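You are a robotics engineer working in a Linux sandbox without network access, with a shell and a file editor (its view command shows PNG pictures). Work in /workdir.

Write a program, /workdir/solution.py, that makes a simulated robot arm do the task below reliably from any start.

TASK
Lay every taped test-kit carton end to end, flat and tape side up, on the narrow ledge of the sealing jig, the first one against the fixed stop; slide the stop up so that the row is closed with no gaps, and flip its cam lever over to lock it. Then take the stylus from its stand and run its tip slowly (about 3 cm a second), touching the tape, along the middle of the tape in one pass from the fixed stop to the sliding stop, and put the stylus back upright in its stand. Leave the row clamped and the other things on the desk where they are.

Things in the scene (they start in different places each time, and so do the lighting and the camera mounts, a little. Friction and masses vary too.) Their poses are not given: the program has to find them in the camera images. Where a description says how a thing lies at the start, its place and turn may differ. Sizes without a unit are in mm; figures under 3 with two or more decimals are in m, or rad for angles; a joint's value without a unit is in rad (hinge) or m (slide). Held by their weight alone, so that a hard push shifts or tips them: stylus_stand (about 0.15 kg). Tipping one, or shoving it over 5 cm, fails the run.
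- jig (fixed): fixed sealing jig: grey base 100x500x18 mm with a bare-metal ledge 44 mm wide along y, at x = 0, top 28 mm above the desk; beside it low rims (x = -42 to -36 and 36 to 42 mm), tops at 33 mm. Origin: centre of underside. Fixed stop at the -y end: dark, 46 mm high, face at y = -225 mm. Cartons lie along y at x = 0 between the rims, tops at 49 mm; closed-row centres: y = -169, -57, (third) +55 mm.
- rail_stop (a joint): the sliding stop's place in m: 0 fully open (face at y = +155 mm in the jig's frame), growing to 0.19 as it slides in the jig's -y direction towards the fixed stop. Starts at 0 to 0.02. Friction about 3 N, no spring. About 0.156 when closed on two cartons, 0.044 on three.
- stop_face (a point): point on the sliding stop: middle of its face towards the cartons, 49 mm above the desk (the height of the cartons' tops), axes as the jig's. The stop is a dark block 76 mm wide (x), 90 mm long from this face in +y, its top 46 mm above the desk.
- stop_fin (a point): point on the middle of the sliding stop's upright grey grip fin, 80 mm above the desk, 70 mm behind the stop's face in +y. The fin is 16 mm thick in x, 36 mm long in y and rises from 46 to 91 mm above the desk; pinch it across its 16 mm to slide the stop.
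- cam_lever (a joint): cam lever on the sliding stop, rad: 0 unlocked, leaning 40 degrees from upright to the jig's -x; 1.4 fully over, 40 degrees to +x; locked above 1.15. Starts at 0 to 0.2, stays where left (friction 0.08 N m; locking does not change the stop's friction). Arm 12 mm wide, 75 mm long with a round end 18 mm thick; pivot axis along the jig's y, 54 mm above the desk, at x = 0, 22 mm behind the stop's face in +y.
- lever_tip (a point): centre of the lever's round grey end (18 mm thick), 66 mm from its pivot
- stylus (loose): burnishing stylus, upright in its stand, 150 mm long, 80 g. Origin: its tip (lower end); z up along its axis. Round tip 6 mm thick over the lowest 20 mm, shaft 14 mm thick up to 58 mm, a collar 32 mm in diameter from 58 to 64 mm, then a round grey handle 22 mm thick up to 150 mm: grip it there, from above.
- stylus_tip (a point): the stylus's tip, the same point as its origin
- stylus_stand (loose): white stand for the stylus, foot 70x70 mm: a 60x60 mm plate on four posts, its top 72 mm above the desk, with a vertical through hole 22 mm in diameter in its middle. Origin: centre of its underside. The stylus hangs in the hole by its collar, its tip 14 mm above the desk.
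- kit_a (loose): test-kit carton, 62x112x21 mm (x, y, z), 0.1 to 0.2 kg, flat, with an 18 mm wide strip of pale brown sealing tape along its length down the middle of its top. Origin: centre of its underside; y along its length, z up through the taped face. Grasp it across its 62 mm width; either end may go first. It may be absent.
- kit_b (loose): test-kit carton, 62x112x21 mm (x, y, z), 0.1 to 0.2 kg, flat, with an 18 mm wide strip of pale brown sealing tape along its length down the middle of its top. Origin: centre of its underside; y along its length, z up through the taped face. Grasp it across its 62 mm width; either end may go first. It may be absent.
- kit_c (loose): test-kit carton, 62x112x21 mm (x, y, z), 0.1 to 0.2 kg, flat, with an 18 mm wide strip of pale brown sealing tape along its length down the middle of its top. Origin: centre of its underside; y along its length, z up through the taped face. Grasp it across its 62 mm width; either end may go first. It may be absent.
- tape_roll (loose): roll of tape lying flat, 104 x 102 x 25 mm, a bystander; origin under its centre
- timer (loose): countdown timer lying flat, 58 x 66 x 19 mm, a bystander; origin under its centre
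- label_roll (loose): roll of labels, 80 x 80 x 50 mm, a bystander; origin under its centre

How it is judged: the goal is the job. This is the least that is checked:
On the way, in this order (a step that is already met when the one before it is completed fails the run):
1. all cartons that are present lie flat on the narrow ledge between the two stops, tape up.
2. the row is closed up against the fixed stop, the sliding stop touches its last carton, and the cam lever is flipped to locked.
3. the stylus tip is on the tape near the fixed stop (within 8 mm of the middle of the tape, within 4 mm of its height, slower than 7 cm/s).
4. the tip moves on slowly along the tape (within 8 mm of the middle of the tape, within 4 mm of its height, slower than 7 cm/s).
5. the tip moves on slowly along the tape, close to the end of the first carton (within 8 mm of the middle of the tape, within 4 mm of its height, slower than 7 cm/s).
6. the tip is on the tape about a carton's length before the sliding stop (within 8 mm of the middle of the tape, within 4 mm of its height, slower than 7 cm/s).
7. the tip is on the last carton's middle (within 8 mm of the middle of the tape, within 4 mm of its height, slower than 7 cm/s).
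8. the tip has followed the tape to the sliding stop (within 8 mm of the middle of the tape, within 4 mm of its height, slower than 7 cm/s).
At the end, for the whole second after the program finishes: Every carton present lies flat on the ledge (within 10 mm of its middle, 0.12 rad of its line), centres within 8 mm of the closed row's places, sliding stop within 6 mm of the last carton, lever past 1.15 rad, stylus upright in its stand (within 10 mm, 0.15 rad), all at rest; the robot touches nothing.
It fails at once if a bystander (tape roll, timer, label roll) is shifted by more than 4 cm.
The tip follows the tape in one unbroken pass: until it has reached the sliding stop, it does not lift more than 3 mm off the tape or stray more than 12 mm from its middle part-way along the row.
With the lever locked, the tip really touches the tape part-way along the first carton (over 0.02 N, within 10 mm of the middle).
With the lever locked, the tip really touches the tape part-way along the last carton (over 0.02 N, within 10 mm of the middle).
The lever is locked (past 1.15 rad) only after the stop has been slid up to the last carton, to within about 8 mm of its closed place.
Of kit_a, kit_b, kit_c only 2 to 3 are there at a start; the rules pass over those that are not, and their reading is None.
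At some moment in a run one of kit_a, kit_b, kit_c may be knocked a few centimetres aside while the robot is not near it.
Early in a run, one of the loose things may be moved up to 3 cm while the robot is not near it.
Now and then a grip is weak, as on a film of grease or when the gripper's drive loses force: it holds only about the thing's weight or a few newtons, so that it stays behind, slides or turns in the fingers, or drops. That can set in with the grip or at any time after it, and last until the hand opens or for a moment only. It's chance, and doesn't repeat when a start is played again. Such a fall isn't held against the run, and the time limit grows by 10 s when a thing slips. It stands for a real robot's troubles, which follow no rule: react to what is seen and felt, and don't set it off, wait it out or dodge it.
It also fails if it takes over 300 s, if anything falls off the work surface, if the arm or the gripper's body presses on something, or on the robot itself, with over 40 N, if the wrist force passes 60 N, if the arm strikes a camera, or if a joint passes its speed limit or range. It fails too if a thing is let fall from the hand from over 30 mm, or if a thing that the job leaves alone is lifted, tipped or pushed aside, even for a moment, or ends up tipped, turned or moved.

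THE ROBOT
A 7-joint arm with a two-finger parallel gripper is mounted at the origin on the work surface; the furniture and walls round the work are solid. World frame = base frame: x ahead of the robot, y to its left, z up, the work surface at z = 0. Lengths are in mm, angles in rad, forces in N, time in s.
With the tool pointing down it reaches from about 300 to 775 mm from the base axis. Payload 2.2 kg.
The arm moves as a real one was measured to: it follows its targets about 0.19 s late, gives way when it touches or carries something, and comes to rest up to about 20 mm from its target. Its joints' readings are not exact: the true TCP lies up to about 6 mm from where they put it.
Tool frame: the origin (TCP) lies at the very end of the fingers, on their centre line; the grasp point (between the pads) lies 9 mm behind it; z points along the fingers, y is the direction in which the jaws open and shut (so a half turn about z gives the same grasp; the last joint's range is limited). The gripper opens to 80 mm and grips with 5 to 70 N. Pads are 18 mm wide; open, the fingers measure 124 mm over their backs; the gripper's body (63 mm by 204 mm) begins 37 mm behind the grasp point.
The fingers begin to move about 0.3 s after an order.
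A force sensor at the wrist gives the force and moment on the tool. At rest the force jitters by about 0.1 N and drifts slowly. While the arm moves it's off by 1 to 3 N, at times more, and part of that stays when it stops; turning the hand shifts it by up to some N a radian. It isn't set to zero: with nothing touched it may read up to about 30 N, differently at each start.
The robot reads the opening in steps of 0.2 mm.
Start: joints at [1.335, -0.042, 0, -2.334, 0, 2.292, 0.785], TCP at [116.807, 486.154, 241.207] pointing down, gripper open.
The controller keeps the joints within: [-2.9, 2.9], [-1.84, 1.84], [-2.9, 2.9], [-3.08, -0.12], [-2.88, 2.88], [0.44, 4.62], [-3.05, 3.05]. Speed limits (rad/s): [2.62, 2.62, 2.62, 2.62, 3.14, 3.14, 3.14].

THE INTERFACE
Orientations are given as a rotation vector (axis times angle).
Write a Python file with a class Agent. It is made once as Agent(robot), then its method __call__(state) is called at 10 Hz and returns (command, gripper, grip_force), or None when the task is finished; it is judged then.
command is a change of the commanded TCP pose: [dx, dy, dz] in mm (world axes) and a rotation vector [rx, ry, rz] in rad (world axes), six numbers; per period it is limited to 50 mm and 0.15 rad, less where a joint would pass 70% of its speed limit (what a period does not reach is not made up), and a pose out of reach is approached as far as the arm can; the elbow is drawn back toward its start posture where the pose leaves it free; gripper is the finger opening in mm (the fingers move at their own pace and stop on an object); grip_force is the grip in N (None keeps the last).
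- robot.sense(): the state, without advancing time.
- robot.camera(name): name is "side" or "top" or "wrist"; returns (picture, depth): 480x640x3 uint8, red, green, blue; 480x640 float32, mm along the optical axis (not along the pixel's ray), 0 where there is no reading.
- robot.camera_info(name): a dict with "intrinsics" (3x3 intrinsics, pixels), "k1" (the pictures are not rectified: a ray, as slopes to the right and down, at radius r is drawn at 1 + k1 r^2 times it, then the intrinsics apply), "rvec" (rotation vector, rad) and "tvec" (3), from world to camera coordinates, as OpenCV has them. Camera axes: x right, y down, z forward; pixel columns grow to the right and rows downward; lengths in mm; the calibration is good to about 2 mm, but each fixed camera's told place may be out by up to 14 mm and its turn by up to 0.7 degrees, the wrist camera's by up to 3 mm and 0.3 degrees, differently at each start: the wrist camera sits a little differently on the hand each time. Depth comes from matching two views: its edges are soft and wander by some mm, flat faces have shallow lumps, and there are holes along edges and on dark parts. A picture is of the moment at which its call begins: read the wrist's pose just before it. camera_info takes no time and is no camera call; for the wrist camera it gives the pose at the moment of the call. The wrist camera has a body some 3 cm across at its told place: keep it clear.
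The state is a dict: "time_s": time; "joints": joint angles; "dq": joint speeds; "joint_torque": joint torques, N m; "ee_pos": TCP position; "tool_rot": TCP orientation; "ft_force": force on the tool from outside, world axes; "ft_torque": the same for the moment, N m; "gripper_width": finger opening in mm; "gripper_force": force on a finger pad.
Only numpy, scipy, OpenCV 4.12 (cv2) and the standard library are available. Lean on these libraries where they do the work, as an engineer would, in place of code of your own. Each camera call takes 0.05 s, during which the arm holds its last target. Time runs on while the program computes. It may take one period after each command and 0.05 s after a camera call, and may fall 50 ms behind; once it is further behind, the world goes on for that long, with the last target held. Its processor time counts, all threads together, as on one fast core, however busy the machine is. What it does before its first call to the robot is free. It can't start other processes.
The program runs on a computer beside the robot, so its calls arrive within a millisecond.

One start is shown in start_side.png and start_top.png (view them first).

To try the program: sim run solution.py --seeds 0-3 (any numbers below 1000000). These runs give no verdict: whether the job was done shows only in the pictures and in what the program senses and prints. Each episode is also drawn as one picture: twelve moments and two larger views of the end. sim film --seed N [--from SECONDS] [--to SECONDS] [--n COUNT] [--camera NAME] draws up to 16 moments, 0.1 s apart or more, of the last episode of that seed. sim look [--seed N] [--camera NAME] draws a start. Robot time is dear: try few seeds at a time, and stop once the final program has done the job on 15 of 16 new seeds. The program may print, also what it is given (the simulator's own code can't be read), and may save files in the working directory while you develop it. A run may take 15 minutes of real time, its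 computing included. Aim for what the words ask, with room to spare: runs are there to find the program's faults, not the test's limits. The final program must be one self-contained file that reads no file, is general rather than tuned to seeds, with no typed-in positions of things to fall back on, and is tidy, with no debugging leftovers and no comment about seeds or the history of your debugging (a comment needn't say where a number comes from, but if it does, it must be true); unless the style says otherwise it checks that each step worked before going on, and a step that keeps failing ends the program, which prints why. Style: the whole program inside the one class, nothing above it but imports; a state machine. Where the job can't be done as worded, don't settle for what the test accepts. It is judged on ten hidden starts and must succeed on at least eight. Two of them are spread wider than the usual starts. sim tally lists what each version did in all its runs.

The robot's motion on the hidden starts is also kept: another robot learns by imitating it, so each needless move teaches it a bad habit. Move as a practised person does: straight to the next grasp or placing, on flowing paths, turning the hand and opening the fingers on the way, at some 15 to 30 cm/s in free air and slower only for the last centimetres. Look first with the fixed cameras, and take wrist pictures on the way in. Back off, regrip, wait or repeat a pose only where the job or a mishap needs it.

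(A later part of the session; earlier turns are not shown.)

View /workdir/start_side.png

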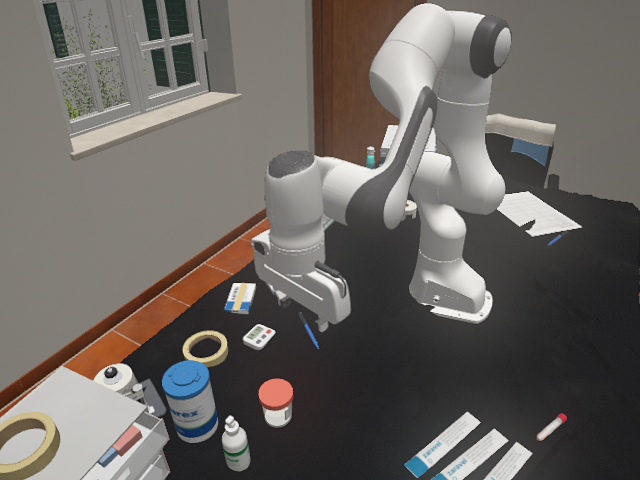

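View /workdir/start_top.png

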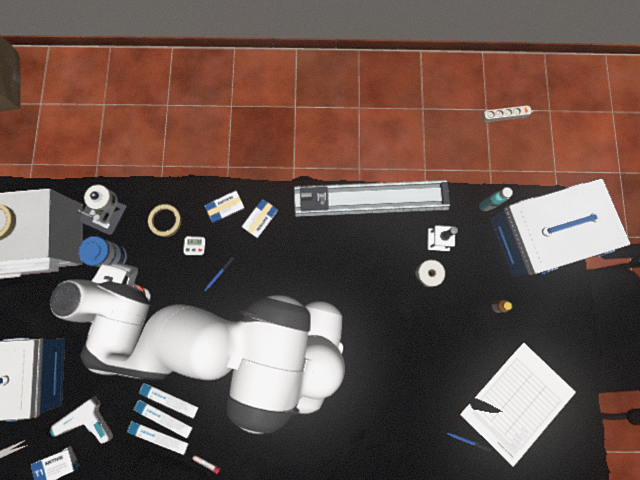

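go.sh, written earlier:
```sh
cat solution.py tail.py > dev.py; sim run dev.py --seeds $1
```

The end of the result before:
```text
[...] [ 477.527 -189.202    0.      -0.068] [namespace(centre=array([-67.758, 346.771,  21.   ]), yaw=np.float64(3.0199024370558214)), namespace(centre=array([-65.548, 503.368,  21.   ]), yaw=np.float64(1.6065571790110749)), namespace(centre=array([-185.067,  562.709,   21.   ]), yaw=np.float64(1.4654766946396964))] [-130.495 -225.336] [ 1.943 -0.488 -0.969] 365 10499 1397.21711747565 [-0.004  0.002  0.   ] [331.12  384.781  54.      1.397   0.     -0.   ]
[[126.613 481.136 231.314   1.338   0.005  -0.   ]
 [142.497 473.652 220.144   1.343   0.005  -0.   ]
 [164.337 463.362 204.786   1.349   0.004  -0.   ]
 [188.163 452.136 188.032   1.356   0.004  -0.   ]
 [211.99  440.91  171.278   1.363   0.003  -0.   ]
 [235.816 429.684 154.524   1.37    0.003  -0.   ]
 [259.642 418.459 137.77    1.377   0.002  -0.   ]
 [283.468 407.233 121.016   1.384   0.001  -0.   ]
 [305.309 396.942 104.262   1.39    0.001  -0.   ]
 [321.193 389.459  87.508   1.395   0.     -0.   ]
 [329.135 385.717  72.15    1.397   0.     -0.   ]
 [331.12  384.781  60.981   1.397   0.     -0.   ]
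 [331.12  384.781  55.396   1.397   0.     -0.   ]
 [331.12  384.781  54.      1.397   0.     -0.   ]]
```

```bash
cd /workdir; sh go.sh 1; cat $(ls -t d/ev_* | head -1)
```

```text
seed 1: stopped at 58.42 s: the program stopped with an error, or used up its computing time (58.42 s, 0.12 s of it while the program computed)
  peaks (forces smoothed over 0.04 s; joint_speed as a share of its limit): {'wrist_N': 37.94, 'joint_speed': 0.57}
  printed:
    Traceback (most recent call last):
      File "/workdir/dev.py", line 1227, in __call__
        pickle.dump((s.log, s.pics), open('d/run_%s.pkl' % key, 'wb')); print('key', key); return None
        ~~~~~~~~~~~^^^^^^^^^^^^^^^^^^^^^^^^^^^^^^^^^^^^^^^^^^^^^^^^^^^
    OSError: [Errno 27] File too large
    9.6 s: the carton did not sink between the rims; trying again.
    Done: 2 cartons clamped and burnished.
seed 1 drawn, picture: /workdir/pics/film_4_1.png
1 run
0.00 == start pose [116.71 485.79 238.28   1.34] err [0. 0. 0.] row_end -225.0
   0.00 #0 survey 170ms ([(([ -2.54, 562.52,  21.  ]), (0.13)), (([-76.8 , 418.01,  21.  ]), (2.36))], [], ([-188.52, -193.58]), 2, ([ 468.04, -140.6 ,    0.  ,    0.07]))
   0.00 #1 calibrate_mount 0ms [ 0.53  1.98 -0.06]
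0.00 == pick_carton pose [116.71 485.79 238.28   1.34] err [0. 0. 0.] row_end -225.0
   0.00 #1 choose_grasp 4ms (([ 0.2,  0. ,  0. , 78. ]), ([10.02, 74.52]), (4.31))
   0.00 #1 choose_grasp 0ms (([ 2.43,  0.  ,  0.  , 78.  ]), ([44.27, 74.52]), (2.36))
   0.00 #1 travel 4ms (18, ([361.46, 270.82,  54.  ,   2.43,   0.  ,   0.  ]))
   1.62 #2 find_in 7ms (([373.94, 266.84,  22.67]), (2.45), 2, ([7.57, 5.09, 0.  ]))
   1.62 #2 choose_grasp 0ms (([ 2.45,  0.  ,  0.  , 78.  ]), ([49.47, 74.52]), (2.43))
   1.97 #3 find_in 7ms (([372.77, 266.86,  22.46]), (2.46), 2, ([9.94, 6.47, 0.  ]))
   1.97 #3 choose_grasp 0ms (([ 2.46,  0.  ,  0.  , 78.  ]), ([49.6 , 74.52]), (2.45))
   3.82 #4 survey 69ms ([(([ -2.44, 562.14,  21.  ]), (0.15))], [], ([-187.23, -193.8 ]), 2, ([ 468.04, -140.6 ,    0.  ,    0.07]))
3.82 == carry_carton pose [374.15 267.52   7.91   2.46] err [ 1.37  0.66 -2.55] row_end -225.0
   3.82 #4 travel 30ms (28, ([ 491.77, -301.18,   59.  ,    1.64,    0.  ,    0.  ]))
   4.47 #5 fit_jig 0ms (([ 480.52, -144.58,    0.  ,   71.75]), False, False)
   4.47 #5 measure_carton 7ms (np.True_, ([  1.33,  -0.08, -14.45]), ([1000.  ,   -0.11,   -1.81]), ([   -1.81,    -1.22, -1000.  ]))
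   5.32 #6 fit_jig 23ms (([ 482.17, -152.05,    1.35,   86.75]), True, True)
   5.32 #6 measure_carton 8ms (np.True_, ([  1.35,  -0.01, -14.44]), ([1000.  ,   -0.34,   -2.16]), ([   -2.16,    -1.96, -1000.  ]))
   6.57 #7 fit_jig 3ms (([ 474.7 , -152.7 ,    1.71,   86.75]), True, True)
   6.57 #7 measure_carton 11ms (np.True_, ([  1.39,   0.03, -14.39]), ([1000.  ,    0.22,   -1.94]), ([   -1.94,    -2.31, -1000.  ]))
   7.02 #8 fit_jig 4ms (([ 474.7 , -152.7 ,    1.82,   86.75]), True, True)
   7.02 #8 measure_carton 7ms (np.True_, ([  1.33,  -0.03, -14.41]), ([1000.  ,   -0.02,   -1.03]), ([   -1.03,    -0.13, -1000.  ]))
7.17 == lay_carton pose [ 499.69 -321.67   49.59    1.65] err [10.54 -3.25 -8.82] row_end -225.0
9.57 == carry_carton pose [ 490.52 -319.27   72.84    1.66] err [ 6.14 -3.93 -3.15] row_end -225.0
   9.57 #8 travel 3ms (13, ([ 489.15, -318.42,   58.41,    1.66,    0.  ,    0.  ]))
   10.07 #9 fit_jig 3ms (([ 474.7 , -152.7 ,    1.43,   86.75]), True, True)
   10.07 #9 measure_carton 7ms (np.True_, ([  1.36,   0.02, -14.48]), ([1000.  ,    0.26,   -1.68]), ([   -1.68,     1.62, -1000.  ]))
   10.22 #10 fit_jig 3ms (([ 474.2 , -152.75,    1.31,   86.75]), True, True)
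   10.22 #10 measure_carton 7ms (np.True_, ([  1.39,   0.07, -14.53]), ([1000.  ,    0.31,   -1.99]), ([   -1.99,     1.33, -1000.  ]))
   10.97 #11 fit_jig 3ms (([ 475.2 , -152.66,    1.49,   86.75]), True, True)
   10.97 #11 measure_carton 3ms (np.True_, ([  1.38,  -0.01, -14.43]), ([1000.  ,    0.31,   -1.83]), ([   -1.83,     1.81, -1000.  ]))
11.12 == lay_carton pose [ 480.8  -313.76   55.68    1.66] err [-8.85  4.68 -2.38] row_end -225.0
13.12 == find_carton pose [ 491.61 -323.03   36.26    1.66] err [1.44 1.39 3.19] row_end -113.0
   13.12 #12 survey 59ms ([(([ -2.5 , 562.24,  21.  ]), (0.14))], [], ([-187.23, -193.8 ]), 2, ([ 468.04, -140.6 ,    0.  ,    0.07]))
13.12 == pick_carton pose [ 491.61 -323.03   36.26    1.66] err [1.44 1.39 3.19] row_end -113.0
   13.12 #12 choose_grasp 0ms (([ 0.22,  0.  ,  0.  , 78.  ]), ([ 10.05, 100.  ]), (4.31))
   13.12 #12 travel 31ms (34, ([424.  , 407.25,  55.49,   0.22,   0.  ,  -0.  ]))
   16.17 #13 find_in 11ms (([436.07, 416.62,  22.45]), (0.23), 2, ([10.86,  9.35,  0.  ]))
   16.17 #13 choose_grasp 0ms (([ 0.23,  0.  ,  0.  , 78.  ]), ([  6.69, 100.  ]), (4.3))
   16.52 #14 find_in 12ms (([436.8 , 416.94,  22.54]), (0.23), 2, ([12.23, 11.19,  0.  ]))
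   16.52 #14 choose_grasp 0ms (([ 0.23,  0.  ,  0.  , 78.  ]), ([  7.6, 100. ]), (4.3))
   19.67 #15 survey 68ms ([], [([   2.05, -168.06,   49.  ])], ([-188.53, -193.62]), 2, ([ 468.04, -140.6 ,    0.  ,    0.07]))
19.67 == carry_carton pose [437.48 417.75  10.06   0.23] err [ 0.68  0.82 -0.48] row_end -113.0
   19.67 #15 travel 31ms (30, ([ 479.79, -205.46,   60.49,    1.66,    0.  ,    0.  ]))
   20.32 #16 fit_jig 0ms (([ 475.2 , -152.66,    1.49,   86.75]), True, True)
   20.32 #16 measure_carton 7ms (np.True_, ([ -0.75,   0.09, -12.58]), ([999.99,  -3.33,   1.01]), ([    1.  ,    -2.83, -1000.  ]))
   22.57 #17 fit_jig 4ms (([ 477.19, -152.49,    1.7 ,   86.75]), True, True)
   22.57 #17 measure_carton 7ms (np.True_, ([ -0.75,  -0.04, -12.59]), ([1000.  ,   -2.63,    0.77]), ([    0.77,    -2.15, -1000.  ]))
   22.72 #18 fit_jig 3ms (([ 477.19, -152.49,    1.85,   86.75]), True, True)
   22.72 #18 measure_carton 7ms (np.True_, ([ -0.79,  -0.03, -12.58]), ([1000.  ,   -2.34,    0.81]), ([    0.81,    -2.12, -1000.  ]))
22.87 == lay_carton pose [ 481.59 -203.33   54.1     1.65] err [-0.13  1.16 -6.17] row_end -113.0
24.47 == grip_fin pose [ 484.84 -207.68   37.8     1.67] err [2.6  2.79 2.53] row_end -0.5
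   24.47 #18 travel 11ms (18, ([458.31,  64.69, 104.85,   1.66,   0.  ,   0.  ]))
   25.87 #19 fit_jig 19ms (([ 482.17, -152.05,    1.7 ,   86.75]), True, True)
   25.87 #19 measure_stop 3ms (True, ([147.55]))
   26.62 #20 fit_jig 20ms (([ 483.17, -151.97,    1.52,   86.75]), True, True)
   26.62 #20 measure_stop 3ms (True, ([149.2]))
28.17 == slide_stop pose [464.03  69.56  72.08   1.66] err [ 0.11  0.16 -2.44] row_end -0.5
   30.67 #21 measure_stop 4ms (True, ([2.17]))
30.67 == flip_lever pose [474.25 -77.62  72.3    1.66] err [0. 0. 0.] row_end -0.5
   33.62 #22 lever_angle 4ms 1.32
33.62 == pick_stylus pose [ 560.85 -123.21  113.35    1.67] err [ 16.01  -0.87 -38.17] row_end -0.5
   33.62 #22 travel 11ms (28, ([ 312.13, -361.2 ,  187.52,    1.66,    0.  ,    0.  ]))
   35.67 #23 find_hole 3ms (False, None, ([15.45, 12.08,  0.  ]))
   35.67 #23 find_stylus 3ms None
   35.92 #24 find_hole 3ms (False, None, ([17.53, 11.69,  0.  ]))
   35.92 #24 find_stylus 3ms [ 302.12 -358.64  165.34]
   36.67 #25 find_hole 3ms (False, ([ 302.12, -358.64,   73.34]), ([18.1, 12.1,  0. ]))
   36.67 #25 find_stylus 7ms [ 302.03 -358.33  165.33]
39.42 == draw_stylus pose [ 303.52 -359.62  133.26    1.66] err [ 1.49 -1.29 -0.07] row_end -0.5
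   40.62 #26 measure_stylus 9ms (True, ([  1.49,  -1.51, 111.94]), ([ -10.88,   13.25, -999.85]))
40.62 == touch_tape pose [ 302.13 -358.18  196.07    1.66] err [  0.11   0.15 -15.27] row_end -0.5
   41.97 #27 measure_stylus 7ms (True, ([  1.53,  -0.73, 111.88]), ([ -11.21,    5.08, -999.92]))
   41.97 #27 tape_in 0ms [-8.82 49.84]
   42.52 #28 measure_stylus 8ms (True, ([  1.19,  -0.4 , 117.75]), ([  -7.19,    1.22, -999.97]))
   42.52 #28 tape_in 4ms [-8.8  49.98]
44.57 == burnish pose [ 490.21 -366.04  168.31    1.66] err [-3.18  2.02  5.16] row_end -0.5
   45.27 #29 measure_stylus 8ms (True, ([ -0.91,  -2.29, 117.82]), ([   8.76,   16.45, -999.83]))
   45.27 #29 tape_in 0ms [-7.84 49.91]
   46.12 #30 measure_stylus 8ms (True, ([ -9.32,  -2.09, 117.42]), ([  72.8 ,   15.73, -997.22]))
   46.12 #30 tape_in 0ms [-7.74 49.92]
   46.97 #31 measure_stylus 7ms (True, ([ -6.71,  -1.87, 117.51]), ([  51.7 ,   14.34, -998.56]))
   46.97 #31 tape_in 4ms [-6.83 49.94]
   47.82 #32 measure_stylus 8ms (True, ([ -7.34,  -2.  , 117.57]), ([  56.35,   15.03, -998.3 ]))
   47.82 #32 tape_in 0ms [-5.7  49.87]
   48.67 #33 measure_stylus 8ms (True, ([ -9.12,  -1.27, 117.14]), ([  70.21,    6.48, -997.51]))
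   48.67 #33 tape_in 0ms [-5.34 49.77]
   49.52 #34 measure_stylus 7ms (True, ([ -9.45,  -1.36, 111.32]), ([  76.73,   10.28, -997.  ]))
   49.52 #34 tape_in 0ms [-4.39 49.73]
   49.67 #35 measure_stylus 8ms (True, ([ -9.8 ,  -1.49, 117.16]), ([  74.67,    8.62, -997.17]))
   49.67 #35 tape_in 0ms [-4.43 49.66]
   50.42 #36 measure_stylus 7ms (True, ([-10.85,  -0.84, 111.19]), ([  84.9 ,    3.72, -996.38]))
   50.42 #36 tape_in 0ms [-3.8  49.62]
   50.57 #37 measure_stylus 7ms (True, ([-11.75,  -1.4 , 117.13]), ([  90.16,    8.61, -995.89]))
   50.57 #37 tape_in 0ms [-3.78 49.63]
   51.32 #38 measure_stylus 11ms (True, ([-10.52,  -1.34, 111.27]), ([  84.48,    9.75, -996.38]))
   51.32 #38 tape_in 0ms [-3.21 49.61]
   51.47 #39 measure_stylus 7ms (True, ([-10.95,  -1.73, 117.04]), ([  84.07,   12.34, -996.38]))
   51.47 #39 tape_in 0ms [-3.11 49.66]
   52.22 #40 measure_stylus 7ms (True, ([-10.58,  -1.14, 117.  ]), ([  81.63,    7.22, -996.64]))
   52.22 #40 tape_in 0ms [-3.16 49.79]
52.87 == return_stylus pose [ 480.64 -145.29  167.4     1.66] err [0. 0. 0.] row_end -0.5
   54.57 #41 measure_stylus 9ms (True, ([ -6.84,  -0.76, 117.41]), ([  52.94,    2.74, -998.59]))
   54.57 #41 find_hole 6ms (False, ([ 302.03, -358.33,   73.33]), ([16.58, 11.4 ,  0.  ]))
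   55.42 #42 measure_stylus 8ms (True, ([ -5.95,  -1.12, 111.59]), ([  46.03,    6.57, -998.92]))
   55.42 #42 find_hole 4ms (False, ([ 302.03, -358.33,   73.33]), ([17.18, 11.06,  0.  ]))
57.37 == finish pose [ 302.28 -358.09  132.23    1.66] err [-0.09  0.24 -0.77] row_end -0.5
   58.17 #43 find_hole 3ms (False, ([ 302.03, -358.33,   73.33]), ([18.99,  9.52,  0.  ]))
   58.17 #43 find_stylus 8ms [ 300.81 -358.2   165.24]
```

View /workdir/pics/film_4_1.png

```bash
cd /workdir; ls -la d; cat > rec.py <<'E'
import pickle,glob,sys
f=glob.glob('d/run_*.pkl')[0]
class U(pickle._Unpickler): pass
u=U(open(f,'rb'))
try:u.load()
except Exception as e:print(repr(e))
vals=list(u.memo.values())
log=[v for v in vals if isinstance(v,dict) and 'bias' in v]
pics=[v for v in vals if isinstance(v,tuple) and len(v)==5 and isinstance(v[0],str)]
print(len(log),len(pics));pickle.dump((log,pics),open('d/first.pkl','wb'))
E
python3 rec.py
```

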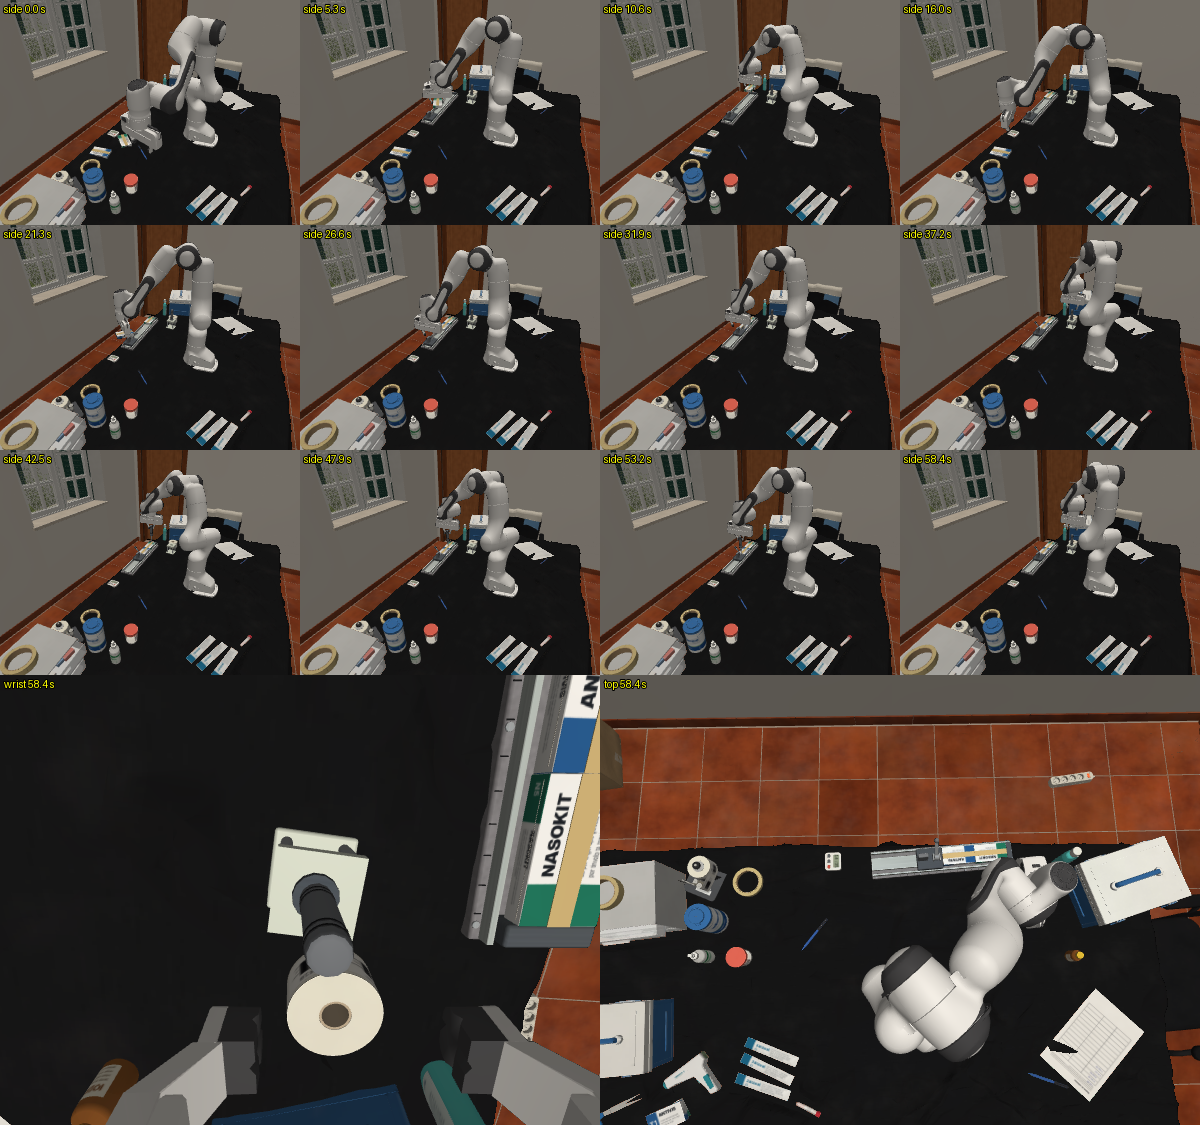

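```text
total 105728
drwxr-xr-x 2 agent agent     4096 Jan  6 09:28 .
drwxr-xr-x 5 agent agent     4096 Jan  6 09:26 ..
-rw-r--r-- 1 agent agent     9314 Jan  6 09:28 ev_68653.txt
-rw-r--r-- 1 agent agent 28222445 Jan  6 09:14 p1.pkl
-rw-r--r-- 1 agent agent 67108864 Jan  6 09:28 run_68653.pkl
-rw-r--r-- 1 agent agent  6453047 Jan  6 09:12 start_267335.pkl
-rw-r--r-- 1 agent agent  6453047 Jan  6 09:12 start_267336.pkl
EOFError()
562 30
```

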